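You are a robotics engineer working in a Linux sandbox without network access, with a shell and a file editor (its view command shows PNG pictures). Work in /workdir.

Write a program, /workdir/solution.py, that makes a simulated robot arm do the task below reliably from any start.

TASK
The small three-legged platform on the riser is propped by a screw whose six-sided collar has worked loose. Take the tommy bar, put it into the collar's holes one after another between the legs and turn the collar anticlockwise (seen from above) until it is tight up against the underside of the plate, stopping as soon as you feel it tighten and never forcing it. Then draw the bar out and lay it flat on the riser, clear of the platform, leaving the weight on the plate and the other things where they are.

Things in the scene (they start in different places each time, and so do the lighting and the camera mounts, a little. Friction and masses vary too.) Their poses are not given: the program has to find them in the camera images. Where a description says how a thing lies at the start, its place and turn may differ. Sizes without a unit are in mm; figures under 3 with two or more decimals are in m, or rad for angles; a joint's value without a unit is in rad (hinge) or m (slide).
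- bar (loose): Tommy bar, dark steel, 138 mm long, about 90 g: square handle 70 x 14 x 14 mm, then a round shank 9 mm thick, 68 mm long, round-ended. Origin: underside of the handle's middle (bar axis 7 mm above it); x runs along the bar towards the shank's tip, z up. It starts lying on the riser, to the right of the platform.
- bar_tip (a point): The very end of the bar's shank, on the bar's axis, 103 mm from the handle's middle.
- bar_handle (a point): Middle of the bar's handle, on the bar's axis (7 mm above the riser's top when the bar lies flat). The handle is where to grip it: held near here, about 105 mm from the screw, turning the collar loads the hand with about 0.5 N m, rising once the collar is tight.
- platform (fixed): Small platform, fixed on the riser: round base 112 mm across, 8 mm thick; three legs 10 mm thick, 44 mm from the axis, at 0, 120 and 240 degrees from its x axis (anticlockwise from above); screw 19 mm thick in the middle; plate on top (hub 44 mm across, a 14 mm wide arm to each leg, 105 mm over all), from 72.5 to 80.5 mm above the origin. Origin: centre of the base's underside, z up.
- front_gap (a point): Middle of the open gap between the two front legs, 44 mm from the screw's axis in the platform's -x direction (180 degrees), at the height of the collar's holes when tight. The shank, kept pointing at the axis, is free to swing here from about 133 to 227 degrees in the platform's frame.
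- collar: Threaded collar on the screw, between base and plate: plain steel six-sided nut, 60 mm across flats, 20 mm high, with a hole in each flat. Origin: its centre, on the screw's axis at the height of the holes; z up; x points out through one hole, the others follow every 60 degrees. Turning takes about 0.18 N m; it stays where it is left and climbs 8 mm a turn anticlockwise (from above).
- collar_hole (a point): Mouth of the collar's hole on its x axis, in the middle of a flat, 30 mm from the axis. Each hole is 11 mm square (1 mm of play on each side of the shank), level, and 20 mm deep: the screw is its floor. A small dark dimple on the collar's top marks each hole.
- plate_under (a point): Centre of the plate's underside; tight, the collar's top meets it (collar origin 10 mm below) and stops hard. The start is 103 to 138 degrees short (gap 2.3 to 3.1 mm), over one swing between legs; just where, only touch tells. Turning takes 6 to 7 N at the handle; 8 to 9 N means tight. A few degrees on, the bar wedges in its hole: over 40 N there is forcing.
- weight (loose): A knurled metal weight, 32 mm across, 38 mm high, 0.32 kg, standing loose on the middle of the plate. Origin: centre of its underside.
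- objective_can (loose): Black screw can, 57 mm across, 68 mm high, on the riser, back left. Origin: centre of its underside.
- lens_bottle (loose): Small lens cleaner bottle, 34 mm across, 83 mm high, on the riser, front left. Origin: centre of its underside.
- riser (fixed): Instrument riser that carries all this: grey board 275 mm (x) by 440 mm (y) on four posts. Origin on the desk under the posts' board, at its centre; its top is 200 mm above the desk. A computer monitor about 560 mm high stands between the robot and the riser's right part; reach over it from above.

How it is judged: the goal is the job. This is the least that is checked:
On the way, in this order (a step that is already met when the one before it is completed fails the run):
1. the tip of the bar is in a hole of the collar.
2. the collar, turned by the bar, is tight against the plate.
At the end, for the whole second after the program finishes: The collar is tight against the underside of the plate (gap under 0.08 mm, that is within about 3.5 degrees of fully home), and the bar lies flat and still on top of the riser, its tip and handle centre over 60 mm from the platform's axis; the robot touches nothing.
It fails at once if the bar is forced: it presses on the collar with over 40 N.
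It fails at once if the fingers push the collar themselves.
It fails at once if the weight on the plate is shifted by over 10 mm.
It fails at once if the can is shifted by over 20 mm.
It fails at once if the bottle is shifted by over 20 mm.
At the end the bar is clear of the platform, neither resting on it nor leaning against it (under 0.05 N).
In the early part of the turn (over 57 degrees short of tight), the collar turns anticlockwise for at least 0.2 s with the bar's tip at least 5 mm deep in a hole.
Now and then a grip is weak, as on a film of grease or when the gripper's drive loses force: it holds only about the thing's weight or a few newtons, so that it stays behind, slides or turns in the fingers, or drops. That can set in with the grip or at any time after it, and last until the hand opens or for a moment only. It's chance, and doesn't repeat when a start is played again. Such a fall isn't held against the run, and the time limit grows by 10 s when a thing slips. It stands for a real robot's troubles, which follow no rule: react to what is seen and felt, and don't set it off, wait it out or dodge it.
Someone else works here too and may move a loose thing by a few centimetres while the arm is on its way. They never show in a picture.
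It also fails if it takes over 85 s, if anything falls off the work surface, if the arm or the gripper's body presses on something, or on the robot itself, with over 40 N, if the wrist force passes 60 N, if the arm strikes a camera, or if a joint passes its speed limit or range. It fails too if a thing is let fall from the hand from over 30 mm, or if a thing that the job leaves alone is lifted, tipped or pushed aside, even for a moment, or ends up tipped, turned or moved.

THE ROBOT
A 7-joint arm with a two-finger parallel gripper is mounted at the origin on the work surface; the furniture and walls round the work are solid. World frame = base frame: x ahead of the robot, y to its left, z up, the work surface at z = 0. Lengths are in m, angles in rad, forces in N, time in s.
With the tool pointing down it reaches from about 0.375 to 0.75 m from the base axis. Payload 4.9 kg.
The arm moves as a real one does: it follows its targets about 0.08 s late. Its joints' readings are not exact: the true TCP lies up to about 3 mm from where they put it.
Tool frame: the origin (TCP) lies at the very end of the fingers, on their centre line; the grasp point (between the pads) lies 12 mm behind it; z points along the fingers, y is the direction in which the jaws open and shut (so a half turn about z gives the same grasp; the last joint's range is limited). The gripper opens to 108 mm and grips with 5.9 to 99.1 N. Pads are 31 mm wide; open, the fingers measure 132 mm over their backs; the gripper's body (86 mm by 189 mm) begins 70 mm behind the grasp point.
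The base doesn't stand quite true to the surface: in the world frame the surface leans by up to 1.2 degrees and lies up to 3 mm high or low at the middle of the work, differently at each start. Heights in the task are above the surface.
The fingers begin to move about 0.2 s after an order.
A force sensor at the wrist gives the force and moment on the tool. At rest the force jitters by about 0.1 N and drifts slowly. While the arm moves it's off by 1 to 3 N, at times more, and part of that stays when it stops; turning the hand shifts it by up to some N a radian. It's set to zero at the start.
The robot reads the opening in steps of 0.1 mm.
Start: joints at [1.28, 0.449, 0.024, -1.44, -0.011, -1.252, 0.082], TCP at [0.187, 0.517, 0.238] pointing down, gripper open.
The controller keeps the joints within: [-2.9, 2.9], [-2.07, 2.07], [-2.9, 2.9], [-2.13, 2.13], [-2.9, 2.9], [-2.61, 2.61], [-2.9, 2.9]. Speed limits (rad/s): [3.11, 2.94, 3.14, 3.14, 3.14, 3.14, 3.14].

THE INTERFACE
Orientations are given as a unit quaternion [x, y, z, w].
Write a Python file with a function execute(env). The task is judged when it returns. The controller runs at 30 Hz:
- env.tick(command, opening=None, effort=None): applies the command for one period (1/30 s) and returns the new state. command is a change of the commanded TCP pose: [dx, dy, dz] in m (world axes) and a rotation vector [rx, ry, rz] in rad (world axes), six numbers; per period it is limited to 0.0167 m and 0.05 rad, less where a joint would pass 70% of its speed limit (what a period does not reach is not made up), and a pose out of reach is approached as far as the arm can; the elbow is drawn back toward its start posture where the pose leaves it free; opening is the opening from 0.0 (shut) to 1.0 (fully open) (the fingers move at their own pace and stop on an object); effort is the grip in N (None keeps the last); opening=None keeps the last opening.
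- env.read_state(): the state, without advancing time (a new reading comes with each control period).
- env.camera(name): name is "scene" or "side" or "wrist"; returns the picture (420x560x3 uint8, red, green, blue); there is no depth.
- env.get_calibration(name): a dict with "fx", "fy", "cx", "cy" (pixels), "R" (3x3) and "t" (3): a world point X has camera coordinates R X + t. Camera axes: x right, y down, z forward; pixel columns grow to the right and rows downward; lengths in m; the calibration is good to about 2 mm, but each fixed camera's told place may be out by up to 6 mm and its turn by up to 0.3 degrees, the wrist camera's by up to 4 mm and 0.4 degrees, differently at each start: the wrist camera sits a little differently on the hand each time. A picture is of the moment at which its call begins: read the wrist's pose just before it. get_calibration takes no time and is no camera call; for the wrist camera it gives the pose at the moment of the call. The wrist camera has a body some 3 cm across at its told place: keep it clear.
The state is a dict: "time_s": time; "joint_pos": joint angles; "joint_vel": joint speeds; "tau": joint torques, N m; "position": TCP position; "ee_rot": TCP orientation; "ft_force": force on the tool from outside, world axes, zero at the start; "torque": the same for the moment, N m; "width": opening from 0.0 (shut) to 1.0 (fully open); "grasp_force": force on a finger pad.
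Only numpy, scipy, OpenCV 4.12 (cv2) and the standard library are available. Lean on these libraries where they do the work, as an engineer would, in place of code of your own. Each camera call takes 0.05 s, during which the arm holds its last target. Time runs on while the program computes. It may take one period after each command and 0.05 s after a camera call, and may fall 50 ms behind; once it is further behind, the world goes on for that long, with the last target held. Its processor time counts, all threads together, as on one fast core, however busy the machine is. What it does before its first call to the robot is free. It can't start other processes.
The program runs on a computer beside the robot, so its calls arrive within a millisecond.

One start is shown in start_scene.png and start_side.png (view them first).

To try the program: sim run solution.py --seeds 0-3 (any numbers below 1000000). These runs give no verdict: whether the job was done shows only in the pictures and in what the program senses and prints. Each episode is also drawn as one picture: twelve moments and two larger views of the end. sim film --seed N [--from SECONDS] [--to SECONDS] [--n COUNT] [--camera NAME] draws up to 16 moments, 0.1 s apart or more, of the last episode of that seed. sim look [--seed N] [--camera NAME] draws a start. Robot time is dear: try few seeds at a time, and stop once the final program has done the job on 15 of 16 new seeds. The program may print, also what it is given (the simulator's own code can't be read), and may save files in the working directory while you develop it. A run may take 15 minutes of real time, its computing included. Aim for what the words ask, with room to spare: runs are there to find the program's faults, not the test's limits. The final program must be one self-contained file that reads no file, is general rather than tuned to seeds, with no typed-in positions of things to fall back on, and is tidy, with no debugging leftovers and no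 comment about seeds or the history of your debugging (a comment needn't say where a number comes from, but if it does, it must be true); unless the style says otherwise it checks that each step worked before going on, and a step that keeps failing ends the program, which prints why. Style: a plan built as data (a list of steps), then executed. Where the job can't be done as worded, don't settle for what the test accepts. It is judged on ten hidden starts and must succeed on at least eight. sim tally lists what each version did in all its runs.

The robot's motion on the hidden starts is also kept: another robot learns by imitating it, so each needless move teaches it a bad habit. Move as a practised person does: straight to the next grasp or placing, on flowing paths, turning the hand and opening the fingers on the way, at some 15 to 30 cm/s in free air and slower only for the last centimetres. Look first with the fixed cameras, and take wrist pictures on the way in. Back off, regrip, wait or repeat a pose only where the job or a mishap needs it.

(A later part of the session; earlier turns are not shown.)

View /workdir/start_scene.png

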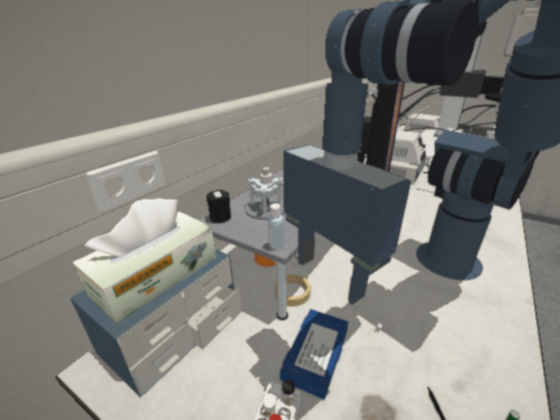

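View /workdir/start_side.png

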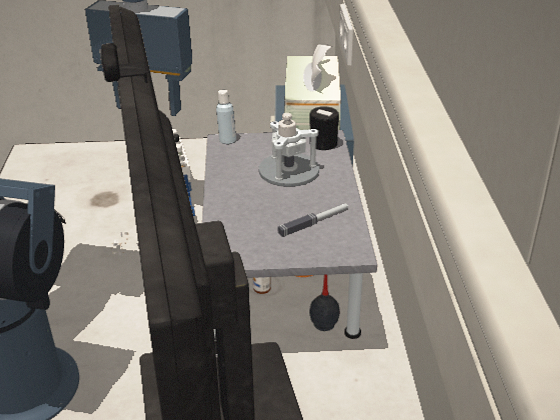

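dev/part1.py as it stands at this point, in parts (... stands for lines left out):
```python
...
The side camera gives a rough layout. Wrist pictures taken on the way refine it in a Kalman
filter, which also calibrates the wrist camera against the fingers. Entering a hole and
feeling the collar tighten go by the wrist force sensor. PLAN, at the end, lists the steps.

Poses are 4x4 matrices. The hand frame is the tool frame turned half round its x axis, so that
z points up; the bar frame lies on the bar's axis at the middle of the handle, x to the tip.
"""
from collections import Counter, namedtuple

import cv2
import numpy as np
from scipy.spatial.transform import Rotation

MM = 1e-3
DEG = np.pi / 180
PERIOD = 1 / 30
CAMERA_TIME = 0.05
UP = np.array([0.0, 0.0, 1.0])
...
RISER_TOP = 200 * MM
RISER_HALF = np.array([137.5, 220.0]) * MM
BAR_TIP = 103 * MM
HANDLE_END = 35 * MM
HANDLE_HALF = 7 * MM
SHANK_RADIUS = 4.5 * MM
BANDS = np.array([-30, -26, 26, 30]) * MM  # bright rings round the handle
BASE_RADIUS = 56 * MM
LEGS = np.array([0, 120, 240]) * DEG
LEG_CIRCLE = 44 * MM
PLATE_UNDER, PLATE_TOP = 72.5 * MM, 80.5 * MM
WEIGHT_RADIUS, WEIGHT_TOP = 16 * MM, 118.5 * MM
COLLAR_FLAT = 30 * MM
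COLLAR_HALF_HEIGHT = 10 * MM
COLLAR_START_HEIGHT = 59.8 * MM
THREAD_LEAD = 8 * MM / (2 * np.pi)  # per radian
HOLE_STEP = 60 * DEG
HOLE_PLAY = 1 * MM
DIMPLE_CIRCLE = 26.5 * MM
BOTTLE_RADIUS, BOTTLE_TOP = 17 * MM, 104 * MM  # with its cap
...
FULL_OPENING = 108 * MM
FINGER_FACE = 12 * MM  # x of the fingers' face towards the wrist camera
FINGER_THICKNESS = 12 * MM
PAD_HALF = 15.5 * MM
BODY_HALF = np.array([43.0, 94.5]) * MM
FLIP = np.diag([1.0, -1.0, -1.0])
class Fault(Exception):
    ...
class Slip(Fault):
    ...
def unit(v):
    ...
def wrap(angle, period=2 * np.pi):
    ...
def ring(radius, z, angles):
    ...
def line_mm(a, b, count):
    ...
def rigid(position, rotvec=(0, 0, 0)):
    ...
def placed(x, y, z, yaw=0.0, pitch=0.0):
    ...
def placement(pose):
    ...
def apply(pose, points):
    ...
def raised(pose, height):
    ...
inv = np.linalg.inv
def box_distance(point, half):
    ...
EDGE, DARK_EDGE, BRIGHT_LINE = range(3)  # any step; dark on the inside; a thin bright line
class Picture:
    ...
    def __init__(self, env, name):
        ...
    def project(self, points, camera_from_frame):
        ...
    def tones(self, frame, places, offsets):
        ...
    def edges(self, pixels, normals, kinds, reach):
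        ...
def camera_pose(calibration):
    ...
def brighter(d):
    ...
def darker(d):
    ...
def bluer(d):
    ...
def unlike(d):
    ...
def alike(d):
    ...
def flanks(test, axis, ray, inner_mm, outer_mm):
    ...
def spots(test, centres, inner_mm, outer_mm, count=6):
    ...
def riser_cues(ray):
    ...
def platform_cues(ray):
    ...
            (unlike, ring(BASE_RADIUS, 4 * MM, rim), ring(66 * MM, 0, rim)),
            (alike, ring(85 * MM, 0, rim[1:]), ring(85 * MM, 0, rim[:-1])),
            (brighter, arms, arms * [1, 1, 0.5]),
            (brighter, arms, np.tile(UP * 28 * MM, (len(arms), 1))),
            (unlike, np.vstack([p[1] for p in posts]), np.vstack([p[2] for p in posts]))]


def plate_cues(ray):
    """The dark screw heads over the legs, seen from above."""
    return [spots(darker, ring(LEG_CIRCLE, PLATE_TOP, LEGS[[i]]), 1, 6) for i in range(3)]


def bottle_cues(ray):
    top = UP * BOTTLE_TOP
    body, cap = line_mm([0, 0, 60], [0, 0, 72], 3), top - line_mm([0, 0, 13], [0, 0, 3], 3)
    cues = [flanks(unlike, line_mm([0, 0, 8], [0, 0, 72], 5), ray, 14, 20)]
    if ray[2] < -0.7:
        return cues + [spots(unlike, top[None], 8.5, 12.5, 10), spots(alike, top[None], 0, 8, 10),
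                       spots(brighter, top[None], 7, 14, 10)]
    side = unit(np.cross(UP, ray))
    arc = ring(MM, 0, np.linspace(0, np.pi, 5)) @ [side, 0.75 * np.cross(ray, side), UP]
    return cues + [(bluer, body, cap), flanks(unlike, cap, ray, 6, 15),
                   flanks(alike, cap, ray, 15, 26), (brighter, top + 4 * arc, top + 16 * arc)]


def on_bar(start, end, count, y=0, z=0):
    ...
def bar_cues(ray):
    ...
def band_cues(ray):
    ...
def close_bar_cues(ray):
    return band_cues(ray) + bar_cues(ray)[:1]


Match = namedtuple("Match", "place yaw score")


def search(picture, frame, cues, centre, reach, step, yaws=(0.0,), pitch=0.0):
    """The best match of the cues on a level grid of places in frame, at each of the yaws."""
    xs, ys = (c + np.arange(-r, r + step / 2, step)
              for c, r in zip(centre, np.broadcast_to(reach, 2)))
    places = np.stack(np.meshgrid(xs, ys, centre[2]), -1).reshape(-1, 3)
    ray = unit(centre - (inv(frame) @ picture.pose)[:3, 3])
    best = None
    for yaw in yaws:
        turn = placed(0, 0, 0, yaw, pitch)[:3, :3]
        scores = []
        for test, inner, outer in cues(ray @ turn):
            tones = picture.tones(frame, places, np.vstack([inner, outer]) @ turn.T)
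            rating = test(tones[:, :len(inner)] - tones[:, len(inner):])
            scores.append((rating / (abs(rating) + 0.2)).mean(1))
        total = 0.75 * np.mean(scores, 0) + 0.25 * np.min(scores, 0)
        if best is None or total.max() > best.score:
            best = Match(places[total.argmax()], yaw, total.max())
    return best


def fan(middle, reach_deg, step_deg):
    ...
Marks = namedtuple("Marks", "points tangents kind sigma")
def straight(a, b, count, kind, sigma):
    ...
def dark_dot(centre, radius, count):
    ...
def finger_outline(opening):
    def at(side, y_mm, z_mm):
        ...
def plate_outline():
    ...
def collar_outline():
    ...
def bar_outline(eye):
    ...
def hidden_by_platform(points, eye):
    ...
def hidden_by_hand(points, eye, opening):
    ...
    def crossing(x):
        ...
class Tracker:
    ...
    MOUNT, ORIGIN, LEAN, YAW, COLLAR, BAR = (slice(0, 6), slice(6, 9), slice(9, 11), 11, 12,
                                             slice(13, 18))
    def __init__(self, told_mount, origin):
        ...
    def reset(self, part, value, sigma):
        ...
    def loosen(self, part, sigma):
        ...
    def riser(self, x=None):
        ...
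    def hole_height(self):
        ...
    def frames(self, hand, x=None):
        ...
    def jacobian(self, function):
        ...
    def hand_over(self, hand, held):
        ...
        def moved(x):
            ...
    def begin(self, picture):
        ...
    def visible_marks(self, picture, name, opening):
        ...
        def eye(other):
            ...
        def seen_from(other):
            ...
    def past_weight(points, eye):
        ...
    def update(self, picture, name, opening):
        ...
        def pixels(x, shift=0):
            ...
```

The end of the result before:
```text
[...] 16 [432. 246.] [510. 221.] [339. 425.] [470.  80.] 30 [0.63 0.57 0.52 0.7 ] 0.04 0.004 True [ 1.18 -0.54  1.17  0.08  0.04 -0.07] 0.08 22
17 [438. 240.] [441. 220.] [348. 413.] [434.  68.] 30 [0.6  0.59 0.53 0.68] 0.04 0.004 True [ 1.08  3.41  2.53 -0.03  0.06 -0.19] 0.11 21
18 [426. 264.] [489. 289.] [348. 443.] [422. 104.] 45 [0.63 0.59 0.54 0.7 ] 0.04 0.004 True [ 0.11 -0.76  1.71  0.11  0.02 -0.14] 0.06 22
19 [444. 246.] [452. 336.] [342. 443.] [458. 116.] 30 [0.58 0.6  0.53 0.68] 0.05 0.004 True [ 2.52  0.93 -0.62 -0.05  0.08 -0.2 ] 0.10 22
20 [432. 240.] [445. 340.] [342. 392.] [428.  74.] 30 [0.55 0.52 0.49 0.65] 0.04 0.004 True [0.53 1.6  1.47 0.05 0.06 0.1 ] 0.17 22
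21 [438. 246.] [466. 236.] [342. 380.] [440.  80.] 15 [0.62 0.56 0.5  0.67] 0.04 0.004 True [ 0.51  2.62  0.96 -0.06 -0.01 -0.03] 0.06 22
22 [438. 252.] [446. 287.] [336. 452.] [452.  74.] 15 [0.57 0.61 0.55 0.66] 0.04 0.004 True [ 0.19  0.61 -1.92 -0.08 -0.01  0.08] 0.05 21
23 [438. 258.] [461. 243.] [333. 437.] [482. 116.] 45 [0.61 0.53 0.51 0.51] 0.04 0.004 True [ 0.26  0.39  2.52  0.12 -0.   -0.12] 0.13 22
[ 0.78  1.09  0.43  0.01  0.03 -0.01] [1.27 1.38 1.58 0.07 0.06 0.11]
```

```bash
cd /workdir; python3 - <<'E'
s=open('dev/part1.py').read()
a=s.index('def search(');b=s.index('def fan(')
s=s[:a]+'''def level_grid(centre, reach, step):
    xs, ys = (c + np.arange(-r, r + step / 2, step)
              for c, r in zip(centre, np.broadcast_to(reach, 2)))
    return np.stack(np.meshgrid(xs, ys, centre[2]), -1)[:, :, 0]


def rate(picture, frame, cues, places, turn=np.eye(3)):
    """How well the picture shows the thing at each of the places in frame; at most 1."""
    ray = unit(places.mean(0) - (inv(frame) @ picture.pose)[:3, 3])
    scores = []
    for test, inner, outer in cues(ray @ turn):
        tones = picture.tones(frame, places, np.vstack([inner, outer]) @ turn.T)
        rating = test(tones[:, :len(inner)] - tones[:, len(inner):])
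        scores.append((rating / (abs(rating) + 0.2)).mean(1))
    return 0.75 * np.mean(scores, 0) + 0.25 * np.min(scores, 0)


def search(picture, frame, cues, centre, reach, step, yaws=(0.0,), pitch=0.0):
    """The best match on a level grid of places in frame, at any of the yaws."""
    places = level_grid(centre, reach, step).reshape(-1, 3)
    scores = np.array([rate(picture, frame, cues, places, placed(0, 0, 0, yaw, pitch)[:3, :3])
                       for yaw in yaws])
    i, j = np.unravel_index(scores.argmax(), scores.shape)
    return Match(places[j], yaws[i], scores[i, j])


def find_plate(picture, riser):
    """The place and yaw in the riser frame of three screw heads in a triangle, or None."""
    grid = level_grid(UP * PLATE_TOP, 105 * MM, 1.5 * MM)
    scores = rate(picture, riser, screw_head_cues, grid.reshape(-1, 3)).reshape(grid.shape[:2])
    peaks = (scores == maximum_filter(scores, 9)) & (scores > 0.35)
    heads = grid[peaks][np.argsort(-scores[peaks])[:12]]
    for trio in map(np.array, combinations(heads, 3)):
        sides = np.linalg.norm(trio - np.roll(trio, 1, 0), axis=1)
        if abs(sides - LEG_CIRCLE * np.sqrt(3)).max() < 4.5 * MM and np.ptp(sides) < 4 * MM:
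            centre = trio.mean(0)
            spokes = (trio - centre) @ [1, 1j, 0]
            return centre - UP * PLATE_TOP, np.angle((spokes ** 3).sum()) / 3
    return None


'''+s[b:]
a=s.index('def plate_cues(');b=s.index('def bottle_cues(')
s=s[:a]+'''def screw_head_cues(ray):
    """A dark screw head on the bright plate, seen from above."""
    _, inner, outer = spots(darker, np.zeros((1, 3)), 2, 6)
    return [(darker, inner[i::3], outer[i::3]) for i in range(3)]


'''+s[b:]
s=s.replace("import Counter, namedtuple\n","import Counter, namedtuple\nfrom itertools import combinations\n").replace("from scipy.spatial","from scipy.ndimage import maximum_filter\nfrom scipy.spatial")
open('dev/part1.py','w').write(s)
E
cat > dev/part2.py <<'E'


# ---------------------------------------------------------------- the arm

TURN_LENGTH = 0.12  # m of path that one radian of hand rotation counts as
ACCELERATION = 0.7
GLANCE_INTERVAL = 0.3


def to_vector(pose):
    return np.r_[pose[:3, 3], TURN_LENGTH * cv2.Rodrigues(pose[:3, :3])[0].ravel()]


def to_pose(vector):
    return rigid(vector[:3], vector[3:] / TURN_LENGTH)


class Arm:
    """Keeps the commanded hand pose and moves it along smooth paths."""

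    def __init__(self, env):
        self.env = env
        self.state = env.read_state()
        self.target = self.hand
        self.speed = 0.0
        self.order = {}
        self.zero = np.zeros(6)

    @property
    def time(self):
        return self.state["time_s"]

    @property
    def hand(self):
        pose = rigid(self.state["position"])
        pose[:3, :3] = Rotation.from_quat(self.state["ee_rot"]).as_matrix() @ FLIP
        return pose

    @property
    def opening(self):
        return self.state["width"] * FULL_OPENING

    @property
    def wrench(self):
        """Force and moment in world axes since the last tare."""
        return np.r_[self.state["ft_force"], self.state["torque"]] - self.zero

    def tare(self, share=1.0):
        self.zero = self.zero + share * self.wrench

    def fingers(self, opening, effort=None):
        """The order goes out with the next step."""
        self.order = {"opening": opening / FULL_OPENING, "effort": effort}

    def step(self, pose):
        shift = (pose - self.target)[:3, 3]
        turn = cv2.Rodrigues(pose[:3, :3] @ self.target[:3, :3].T)[0].ravel()
        share = 1 / max(1, np.linalg.norm(shift) / 0.016, np.linalg.norm(turn) / 0.045)
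        target = rigid(self.target[:3, 3] + share * shift, share * turn)
        target[:3, :3] = target[:3, :3] @ self.target[:3, :3]
        self.state = self.env.tick(share * np.r_[shift, turn], **self.order)
        self.target, self.order = target, {}

    def hold(self, seconds, until=lambda: False):
        """Stay put; True if the condition came about in time."""
        self.speed, end = 0.0, self.time + seconds
        while self.time < end - PERIOD / 2:
            self.step(self.target)
            if until():
                return True
        return False

    def halt(self):
        """Stop where the hand is, which trails its target."""
        self.speed = 0.0
        self.step(self.hand)

    def travel(self, route, speed, blend, end_speed=0.0, look=None, feel=None):
        """Flow through the poses that route() gives, rounding the corners over blend.

        The route is asked for afresh every period, so it follows what look() learns on the way.
        look() or feel() end the move early by returning True, which is then returned.
        """
        start, way, last_look, owed = to_vector(self.target), 0.0, self.time, 0.0
        while True:
            points = np.array([start] + [to_vector(pose) for pose in route()])
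            knots = np.r_[0, np.cumsum(np.linalg.norm(np.diff(points, axis=0), axis=1) + 1e-9)]

            def at(s):
                window = s + np.linspace(-1, 1, 15) * max(min(blend, s, knots[-1] - s), 0)
                return np.array([np.interp(window, knots, column).mean() for column in points.T])

            left = max(knots[-1] - way, 0.0)
            astray = to_vector(self.target) - at(way)
            if left < 1e-5 and np.linalg.norm(astray) < 0.15 * MM:
                return False
            # The target stands still during a picture: make up for it just before and after.
            glance = look is not None and self.time - last_look > GLANCE_INTERVAL
            ahead = CAMERA_TIME / 2 * glance
            dt, owed = PERIOD + owed + ahead, ahead
            self.speed = min(speed, self.speed + ACCELERATION * dt,
                             np.sqrt(end_speed ** 2 + 1.4 * ACCELERATION * left),
                             max(end_speed, 0.012) + 5 * left)
            way = min(way + self.speed * dt, knots[-1])
            self.step(to_pose(at(way) + 0.7 * astray))
            if feel is not None and feel():
                return True
            if glance:
                last_look = self.time
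                if look():
                    return True
E
cat > dev/part3x.py <<'E'

GRIP_FORCE = 60.0
APPROACH_OPENING = 44 * MM
FINGERTIP_GAP = 2.5 * MM
FRONT = np.pi
class Job:
    def __init__(self, env):
        self.env, self.arm = env, Arm(env)
        self.plate_seen = self.collar_seen = self.bar_seen = False
        self.mount_fits=0;self.bottle_score=0.3

    def survey(self):
        picture, world = Picture(self.env, "side"), np.eye(4)
        riser = search(picture, world, riser_cues, np.array([0.5, 0, RISER_TOP]), (0.2, 0.45), 6 * MM)
        platform = search(picture, world, platform_cues, riser.place, RISER_HALF - 45 * MM, 5 * MM, fan(0, 40, 20))
        bottle = search(picture, world, bottle_cues, riser.place + np.r_[RISER_HALF * [-0.5, 0.5], 0], RISER_HALF / 2 + 10 * MM, 3 * MM)
        right, left = riser.place[1] - RISER_HALF[1], platform.place[1] - 60 * MM
        bar = search(picture, world, bar_cues, np.array([riser.place[0], (right + left) / 2, RISER_TOP + HANDLE_HALF]), (RISER_HALF[0], (left - right) / 2), 6 * MM, fan(0, 90, 15))
        self.track = Tracker(inv(self.arm.hand) @ camera_pose(self.env.get_calibration("wrist")), platform.place)
        self.track.reset(Tracker.BAR, np.r_[bar.place - platform.place, bar.yaw, 0], 0.01)
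        self.bottle = bottle.place
        print('side',platform,bar,bottle)
    def glance(self):
        picture = Picture(self.env, "wrist")
        self.track.begin(picture)
        self.pic=picture
        return picture
    def upd(self,picture,name):
        ok=self.track.update(picture,name,self.arm.opening)
        if ok is not None:
            d=self.track.debug;self.dbg.append((self.arm.time,name,ok,picture.grey,d,self.track.x.copy()))
        return ok
    dbg=[]
    def see_platform(self,picture):
        track=self.track
        if not self.plate_seen:
            riser=track.riser()
            uv=picture.project(ring(55*MM,PLATE_TOP,np.arange(8)*np.pi/4),inv(picture.pose)@riser)
            if not ((uv>0)&(uv<[560,300])).all(): return
            found=find_plate(picture,riser)
            print(self.arm.time,'plate',found)
            if found is None: return
            track.x[Tracker.ORIGIN]+=found[0];track.x[13:15]-=found[0][:2]
            track.reset(Tracker.YAW,found[1],2*DEG)
        ok=self.upd(picture,'plate')
        self.plate_seen|=bool(ok)
        if not ok: return
        if not self.collar_seen:
            best=[]
            for a in np.arange(0,60,2)*DEG:
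                d=ring(DIMPLE_CIRCLE,track.hole_height()+COLLAR_HALF_HEIGHT,a+np.arange(6)*HOLE_STEP)
                fr=track.frames(picture.hand);toplate=inv(fr['plate'])@track.riser()
                vis=~hidden_by_platform(apply(toplate,d),(inv(fr['plate'])@picture.pose)[:3,3])
                sc=rate(picture,track.riser(),lambda ray:[spots(darker,np.zeros((1,3)),.4,2.7)],d)
                best.append(((sc*vis).sum(),a))
            print('collar',np.round([b[0] for b in best],1))
            track.reset(Tracker.COLLAR,max(best)[1],2*DEG)
        self.collar_seen|=bool(self.upd(picture,'collar'))
    def see_bar(self,picture):
        track=self.track
        if self.bar_seen and self.upd(picture,'bar') is not False: return
        x=track.x[Tracker.BAR];riser=track.riser()
        ends=apply(riser@placed(*x),[[-.045,0,0],[.11,0,0]])
        uv=picture.project(ends,inv(picture.pose))
        if not ((uv>15)&(uv<[545,325])).all(): return
        m=search(picture,riser,bar_cues,np.r_[x[:2],HANDLE_HALF],60*MM,4*MM,fan(x[3],30,6))
        m2=search(picture,riser,close_bar_cues,m.place,10*MM,1*MM,fan(m.yaw,6,2))
        print(self.arm.time,'bar',m,m2)
        track.reset(Tracker.BAR,np.r_[m2.place,m2.yaw,0],[1.5*MM,1.5*MM,.2*MM,1.5*DEG,.05*DEG])
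        track.loosen(slice(13,15),0)
        self.bar_seen=bool(self.upd(picture,'bar'))
    def see_bottle(self,picture):
        riser=self.track.riser();c=apply(inv(riser),self.bottle)*[1,1,0]
        uv=picture.project(np.array([c,c+UP*BOTTLE_TOP]),inv(picture.pose)@riser)
        if not ((uv>30)&(uv<[530,270])).all(): return
        m=search(picture,riser,bottle_cues,c,50*MM,1.5*MM);print(self.arm.time,'bottle',apply(riser,m.place),m.score)
    def look(self):
        p=self.glance()
        if self.mount_fits<4 and abs(self.arm.opening-APPROACH_OPENING)<.5*MM: self.mount_fits+=bool(self.upd(p,'fingers'))
        self.see_platform(p)
        if self.track.held: self.upd(p,'bar')
        else: self.see_bottle(p);self.see_bar(p)
    def grasp(self):
        return self.track.riser()@placed(*self.track.x[Tracker.BAR])@placed(.010,0,FINGERTIP_GAP-HANDLE_HALF)
    def hand_for(self,angle,radius,height,yaw=None,side=0):
        t=self.track;yaw=angle-np.pi if yaw is None else yaw
        tip=placed(*ring(radius,height,angle),yaw)
        return t.riser()@tip@rigid([-BAR_TIP,side,0])@inv(placed(*t.x[Tracker.BAR]))
    def run(self):
        arm=self.arm;self.survey();t=self.track
        p=self.glance();self.upd(p,'fingers')
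        start=arm.target.copy();y0=placement(start)[3]
        def route():
            g=self.grasp();yaw=placement(g)[3];o=t.riser()[:3,3]
            via=o+ring(-.075,.15,yaw*.7)
            up=start[:3,3]+.25*(via-start[:3,3]);up[2]=via[2]
            return [placed(*up,y0+.4*(yaw-y0)),placed(*via,yaw),raised(g,.085),g]
        arm.fingers(APPROACH_OPENING)
        arm.travel(route,.25,.06,look=self.look)
        arm.fingers(0,GRIP_FORCE)
        arm.hold(1.2,lambda:arm.state['grasp_force']>.9*GRIP_FORCE)
        print('gripped',arm.time,arm.opening)
        t.hand_over(arm.hand,True);print('in hand',t.x[13:]*[1e3,1e3,1e3,57.3,57.3])
        t.reset(14,0,.3*MM);t.reset(16,0,.2*DEG)
        self.look();print('in hand',t.x[13:]*[1e3,1e3,1e3,57.3,57.3])
        lo=t.x[11]+145*DEG
        k=np.ceil((lo-t.x[12])/HOLE_STEP);hole=lambda:t.x[12]+k*HOLE_STEP
        g=arm.target.copy();yaw0=placement(g)[3]
        def route():
            leg=t.x[11]+240*DEG;h=t.hole_height();y1=hole()-np.pi
            return [raised(g,.025),self.hand_for(leg+10*DEG,.066,h-.005,yaw0+.3*(y1-yaw0)),self.hand_for(leg-16*DEG,.060,h,yaw0+.5*(y1-yaw0)),self.hand_for(hole(),.046,h),self.hand_for(hole(),.036,h)]
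        arm.travel(route,.2,.015,look=self.look)
        arm.hold(.3);self.look()
        print('state',t.x*np.r_[[1e3]*3,[57.3]*3,[1e3]*3,[57.3]*4,[1e3]*3,[57.3]*2]);print('sd',np.sqrt(np.diag(t.P))*np.r_[[1e3]*3,[57.3]*3,[1e3]*3,[57.3]*4,[1e3]*3,[57.3]*2])
        print('hole',(hole()-t.x[11])/DEG,arm.time)
        arm.tare();a=hole();h=t.hole_height();self.rows=rows=[]
        def go(tag,a,r,z,side=0):
            arm.step(self.hand_for(a,r,z,side=side));R=arm.hand[:3,:3];w=arm.wrench
            tip=placement(inv(t.riser())@arm.hand@placed(*t.x[13:])@rigid([BAR_TIP,0,0]))
            rows.append((tag,arm.time,a/DEG,r*1e3,z*1e3,side*1e3,tip[3]/DEG+180,tip[2]*1e3,*(w[:3]@R),*(w[3:]@R),arm.opening*1e3,arm.state['grasp_force']))
            return w[:3]@R,w[3:]@R
        for r in np.arange(.036,.0129,-.0005):
            f,m=go(0,a,r,h)
            if np.linalg.norm(f)>12: print('blocked');return
        for sg in (1,-1):
            z=h
            while abs(z-h)<.004:
                z+=sg*.0001;f,m=go(1,a,r,z)
                if abs(f[2])>4: break
            for z in np.linspace(z,h,8): go(2,a,r,z)
            for i in range(4):go(2,a,r,h)
        for stroke in range(3):
            end=t.x[11]+222*DEG;a0=a;tight=False
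            while a<end:
                a+=(.9 if t.turned<90*DEG else .4)*DEG
                t.turned+=max(0,min((.9 if t.turned<90*DEG else .4)*DEG,a-a0-2*DEG))
                f,m=go(3,a,r,t.hole_height())
                if abs(m[2])>.95: tight=True;break
            for i in range(8):go(4,a,r,t.hole_height())
            for i in range(10):a-=.3*DEG;go(5,a,r,t.hole_height())
            t.x[12]+=a-a0;t.loosen(12,2*DEG);print('pred',t.x[12]/DEG,'turned',t.turned/DEG);self.look();print('seen',t.x[12]/DEG,'hole',hole()/DEG,'bar',a/DEG)
            for r in np.arange(r,.0381,.001): go(6,a,r,t.hole_height())
            if tight: break
            k-=1
            arm.travel(lambda:[self.hand_for(b,.038,t.hole_height()) for b in np.linspace(a,hole(),8)[1:]],.15,.005,look=self.look)
            arm.hold(.3);self.look();a=hole();arm.tare()
            for r in np.arange(.038,.0129,-.0007):
                f,m=go(0,a,r,t.hole_height())
                if np.linalg.norm(f)>12: print('blocked');return
def execute(env):
    import pickle
    np.set_printoptions(precision=3,suppress=True,linewidth=200)
    j=Job(env);j.rows=[]
    try: j.run()
    finally: pickle.dump((j.rows,j.dbg),open('/workdir/dev/x.pkl','wb'))
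E
cat dev/part1.py dev/part2.py dev/part3x.py > dev/x.py; sim run dev/x.py --seeds 0
```

```text
seed 0: ran (29.43 s)
  peaks (forces smoothed over 0.04 s; joint_speed as a share of its limit): {'wrist_N': 14.54, 'joint_speed': 0.42}
  printed:
    side Match(place=array([0.471, 0.257, 0.2  ]), yaw=np.float64(0.0), score=np.float32(0.6020081)) Match(place=array([0.421, 0.08 , 0.207]), yaw=np.float64(0.2617993877991494), score=np.float32(0.7038455)) Match(place=array([0.345, 0.413, 0.2  ]), yaw=0.0, score=np.float32(0.5272656))
    0.7167 bottle [0.344 0.398 0.2  ] 0.5579096
    1.0667 bottle [0.343 0.399 0.2  ] 0.5546788
    1.4167 bottle [0.34  0.402 0.2  ] 0.57476914
    1.7667 plate (array([ 0.005, -0.001,  0.   ]), np.float64(-0.1339164627155804))
    collar [ 0.3  0.3 -0.  -0.3 -0.2 -0.2 -0.9 -0.7 -0.   0.5 -0.2 -1.4 -1.8 -1.   0.3  0.9  0.6  0.2  0.1 -0.3 -0.4  0.6  2.   1.5  1.2  0.2 -0.4 -0.2  0.1  0.2]
    1.7667 bottle [0.339 0.402 0.206] 0.5112367
    1.7667 bar Match(place=array([-0.051, -0.164,  0.007]), yaw=np.float64(0.2617993877991494), score=np.float32(0.67280424)) Match(place=array([-0.051, -0.167,  0.007]), yaw=np.float64(0.296705972839036), score=np.float32(0.65973616))
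    gripped 3.85 0.013628571428571427
    in hand [-10.     -0.043   4.552  -0.005   0.002]
    in hand [-9.845  0.098  4.585  0.043  0.013]
    state [ -0.486  -0.343   0.601   0.053   0.111   0.417 474.314 258.727 205.918   0.676   0.041  -8.025  45.81   -9.965   0.005   4.318  -0.029  -0.009]
    sd [0.304 0.449 0.482 0.132 0.099 0.071 0.324 0.273 0.655 0.164 0.211 0.086 0.138 0.207 0.175 0.626 0.137 0.216]
    hole 173.83100466058093 6.1167
    pred 91.40623743157181 turned 46.60000000000003
    seen 91.40514870676105 hole 211.40514870676105 bar 211.40623743157178
    pred 151.1060614039355 turned 107.29999999999987
    seen 151.10550544393774 hole 211.10550544393774 bar 211.1060614039355
    pred 165.1478428160162 turned 130.09999999999988
    seen 165.10515603772888 hole 165.10515603772888 bar 165.1478428160162
seed 0 drawn, picture: /workdir/pics/film_27_0.png
1 run
```

```bash
cd /workdir; python3 -c "import matplotlib" ; cat > dev/plot.py <<'E'
import numpy as np,cv2
def plot(t,series,path,W=1800,H=170):
    out=[]
    for name,ys in series:
        ys=np.atleast_2d(ys);im=np.full((H,W,3),255,'u1');lo,hi=np.nanmin(ys),np.nanmax(ys);hi+=1e-9
        X=lambda v:(60+(v-t[0])/(t[-1]-t[0])*(W-70));Y=lambda v:H-8-(v-lo)/(hi-lo)*(H-20)
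        for s in range(int(t[0])+1,int(t[-1])+1):
            cv2.line(im,(int(X(s)),0),(int(X(s)),H),(230,230,230));cv2.putText(im,str(s),(int(X(s))+2,H-2),0,.35,(99,99,99))
        for v in np.linspace(lo,hi,5):
            cv2.line(im,(60,int(Y(v))),(W,int(Y(v))),(230,230,230));cv2.putText(im,'%.2f'%v,(0,int(Y(v))+3),0,.4,(0,0,0))
        if lo<0<hi: cv2.line(im,(60,int(Y(0))),(W,int(Y(0))),(150,150,150))
        for y,c in zip(ys,[(0,0,220),(0,150,0),(220,0,0)]): cv2.polylines(im,[np.c_[X(t),Y(y)].astype('i4')],False,c,1,cv2.LINE_AA)
        cv2.putText(im,name,(70,14),0,.5,(0,0,0));out.append(im)
    cv2.imwrite(path,np.vstack(out))
def marks(dbg,path,cols=4):
    ims={}
    for tm,name,ok,g,(px,n,res,found,k),x in dbg:
        im=ims.setdefault(tm,cv2.cvtColor(cv2.resize(g[:340].astype('u1'),None,fx=1,fy=1),cv2.COLOR_GRAY2BGR))
        for p,r,f in zip(px,res,found): 
            u,v=int(round(p[0])),int(round(p[1]))
            if 0<=v<340 and 0<=u<560: im[v,u]=(255,0,0) if not f else (0,255,0) if abs(r)<.8 else (0,0,255)
        cv2.putText(im,'%s %s %.2f'%(name,ok,np.median(abs(res[found])) if found.any() else 9),(2,12+12*['fingers','plate','collar','bar'].index(name)),0,.4,(0,255,255));cv2.putText(im,'%.2f'%tm,(500,12),0,.45,(0,255,255))
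    L=list(ims.values());L+=[L[0]*0]*(-len(L)%cols)
    cv2.imwrite(path,np.vstack([np.hstack(L[i:i+cols]) for i in range(0,len(L),cols)]))
E
python3 -c "
import sys;sys.path.insert(0,'dev')
from plot import *
import pickle
rows,dbg=pickle.load(open('dev/x.pkl','rb'));r=np.array(rows).T
plot(r[1],[('angle',r[[2,6]]),('angle lag',r[2]-r[6]),('r',r[3]),('z',r[[4,7]]),('F',r[8:11]),('Mx My Mz',r[11:14]),('Mz',r[13]),('open',r[14]),('grip',r[15])],'dev/a.png')
marks(dbg,'dev/b.png')
np.set_printoptions(precision=2,suppress=True,linewidth=200)
i=np.where(r[0]==4)[0][-8];print(r.T[i-14:i+18,1:])
"
```

View /workdir/dev/a.png

View /workdir/dev/b.png

```text
[[ 26.22 162.95  13.5   62.58   0.   162.19  62.73  -1.26   8.92  -1.72   1.85   0.31   0.65  13.63  60.13]
 [ 26.25 163.35  13.5   62.58   0.   162.59  62.74  -0.84   8.87  -1.24   1.91   0.28   0.65  13.63  60.14]
 [ 26.28 163.75  13.5   62.59   0.   163.    62.76  -1.23   9.7   -1.51   2.01   0.32   0.66  13.63  60.15]
 [ 26.32 164.15  13.5   62.6    0.   163.41  62.78  -0.79   9.68  -1.96   2.08   0.33   0.7   13.63  60.17]
 [ 26.35 164.55  13.5   62.61   0.   163.82  62.79  -0.63   9.9   -1.82   2.17   0.32   0.73  13.63  60.18]
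 [ 26.38 164.95  13.5   62.62   0.   164.23  62.81  -0.6    9.84  -1.97   2.23   0.33   0.76  13.63  60.19]
 [ 26.42 165.35  13.5   62.63   0.   164.64  62.83  -0.42  10.67  -1.99   2.32   0.34   0.79  13.63  60.21]
 [ 26.45 165.75  13.5   62.64   0.   165.05  62.85  -0.64  11.08  -2.16   2.41   0.33   0.83  13.63  60.22]
 [ 26.48 166.15  13.5   62.65   0.   165.46  62.86  -0.63  11.77  -1.93   2.47   0.36   0.85  13.63  60.24]
 [ 26.52 166.55  13.5   62.66   0.   165.87  62.88  -0.95  12.44  -2.47   2.56   0.35   0.86  13.63  60.25]
 [ 26.55 166.95  13.5   62.66   0.   166.28  62.89  -0.67  12.56  -2.69   2.65   0.36   0.89  13.63  60.26]
 [ 26.58 167.35  13.5   62.67   0.   166.69  62.91  -0.7   12.6   -2.38   2.73   0.36   0.92  13.63  60.28]
 [ 26.62 167.75  13.5   62.68   0.   167.1   62.93  -1.26  13.29  -2.32   2.79   0.37   0.93  13.63  60.29]
 [ 26.65 168.15  13.5   62.69   0.   167.51  62.96  -0.86  13.81  -2.53   2.88   0.39   0.96  13.63  60.3 ]
 [ 26.68 168.15  13.5   62.69   0.   167.9   62.97  -1.15  14.11  -2.7    2.96   0.41   0.99  13.63  60.31]
 [ 26.72 168.15  13.5   62.69   0.   168.17  63.04  -1.27  14.29  -2.95   3.11   0.47   1.06  13.63  60.35]
 [ 26.75 168.15  13.5   62.69   0.   168.32  63.13  -0.92  14.25  -3.34   3.12   0.46   1.04  13.63  60.36]
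 [ 26.78 168.15  13.5   62.69   0.   168.4   63.19  -0.3   13.91  -3.76   3.01   0.37   0.99  13.63  60.32]
 [ 26.82 168.15  13.5   62.69   0.   168.44  63.18  -0.49  13.71  -4.01   2.93   0.43   0.96  13.63  60.3 ]
 [ 26.85 168.15  13.5   62.69   0.   168.46  63.17  -0.94  13.67  -3.95   2.9    0.48   0.95  13.63  60.3 ]
 [ 26.88 168.15  13.5   62.69   0.   168.47  63.19  -1.49  13.71  -3.94   2.92   0.63   0.96  13.63  60.3 ]
 [ 26.92 168.15  13.5   62.69   0.   168.48  63.19  -1.68  13.88  -4.     2.96   0.69   0.97  13.63  60.31]
 [ 26.95 167.85  13.5   62.69   0.   168.48  63.21  -1.7   13.92  -3.96   3.     0.71   0.98  13.63  60.31]
 [ 26.98 167.55  13.5   62.69   0.   168.41  63.24  -0.7   14.35  -3.87   3.16   0.43   1.07  13.63  60.36]
 [ 27.02 167.25  13.5   62.69   0.   168.22  63.28  -0.68  14.55  -3.57   3.24   0.45   1.12  13.63  60.4 ]
 [ 27.05 166.95  13.5   62.69   0.   167.97  63.37  -1.25  14.14  -3.9    3.12   0.58   1.05  13.63  60.37]
 [ 27.08 166.65  13.5   62.69   0.   167.69  63.42  -1.1   13.52  -3.63   2.9    0.64   0.99  13.63  60.32]
 [ 27.12 166.35  13.5   62.69   0.   167.39  63.42  -1.27  13.53  -3.31   2.82   0.6    0.95  13.63  60.3 ]
 [ 27.15 166.05  13.5   62.69   0.   167.1   63.41  -1.54  12.64  -2.62   2.75   0.59   0.94  13.63  60.29]
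 [ 27.18 165.75  13.5   62.69   0.   166.8   63.4   -1.89  12.36  -2.14   2.68   0.59   0.9   13.63  60.27]
 [ 27.22 165.45  13.5   62.69   0.   166.49  63.4   -1.91  12.1   -1.96   2.6    0.57   0.89  13.63  60.26]
 [ 27.25 165.15  13.5   62.69   0.   166.19  63.4   -1.77  11.6   -2.03   2.54   0.54   0.87  13.63  60.25]]
Traceback (most recent call last):
  File "<string>", line 1, in <module>
    import matplotlib
ModuleNotFoundError: No module named 'matplotlib'
```

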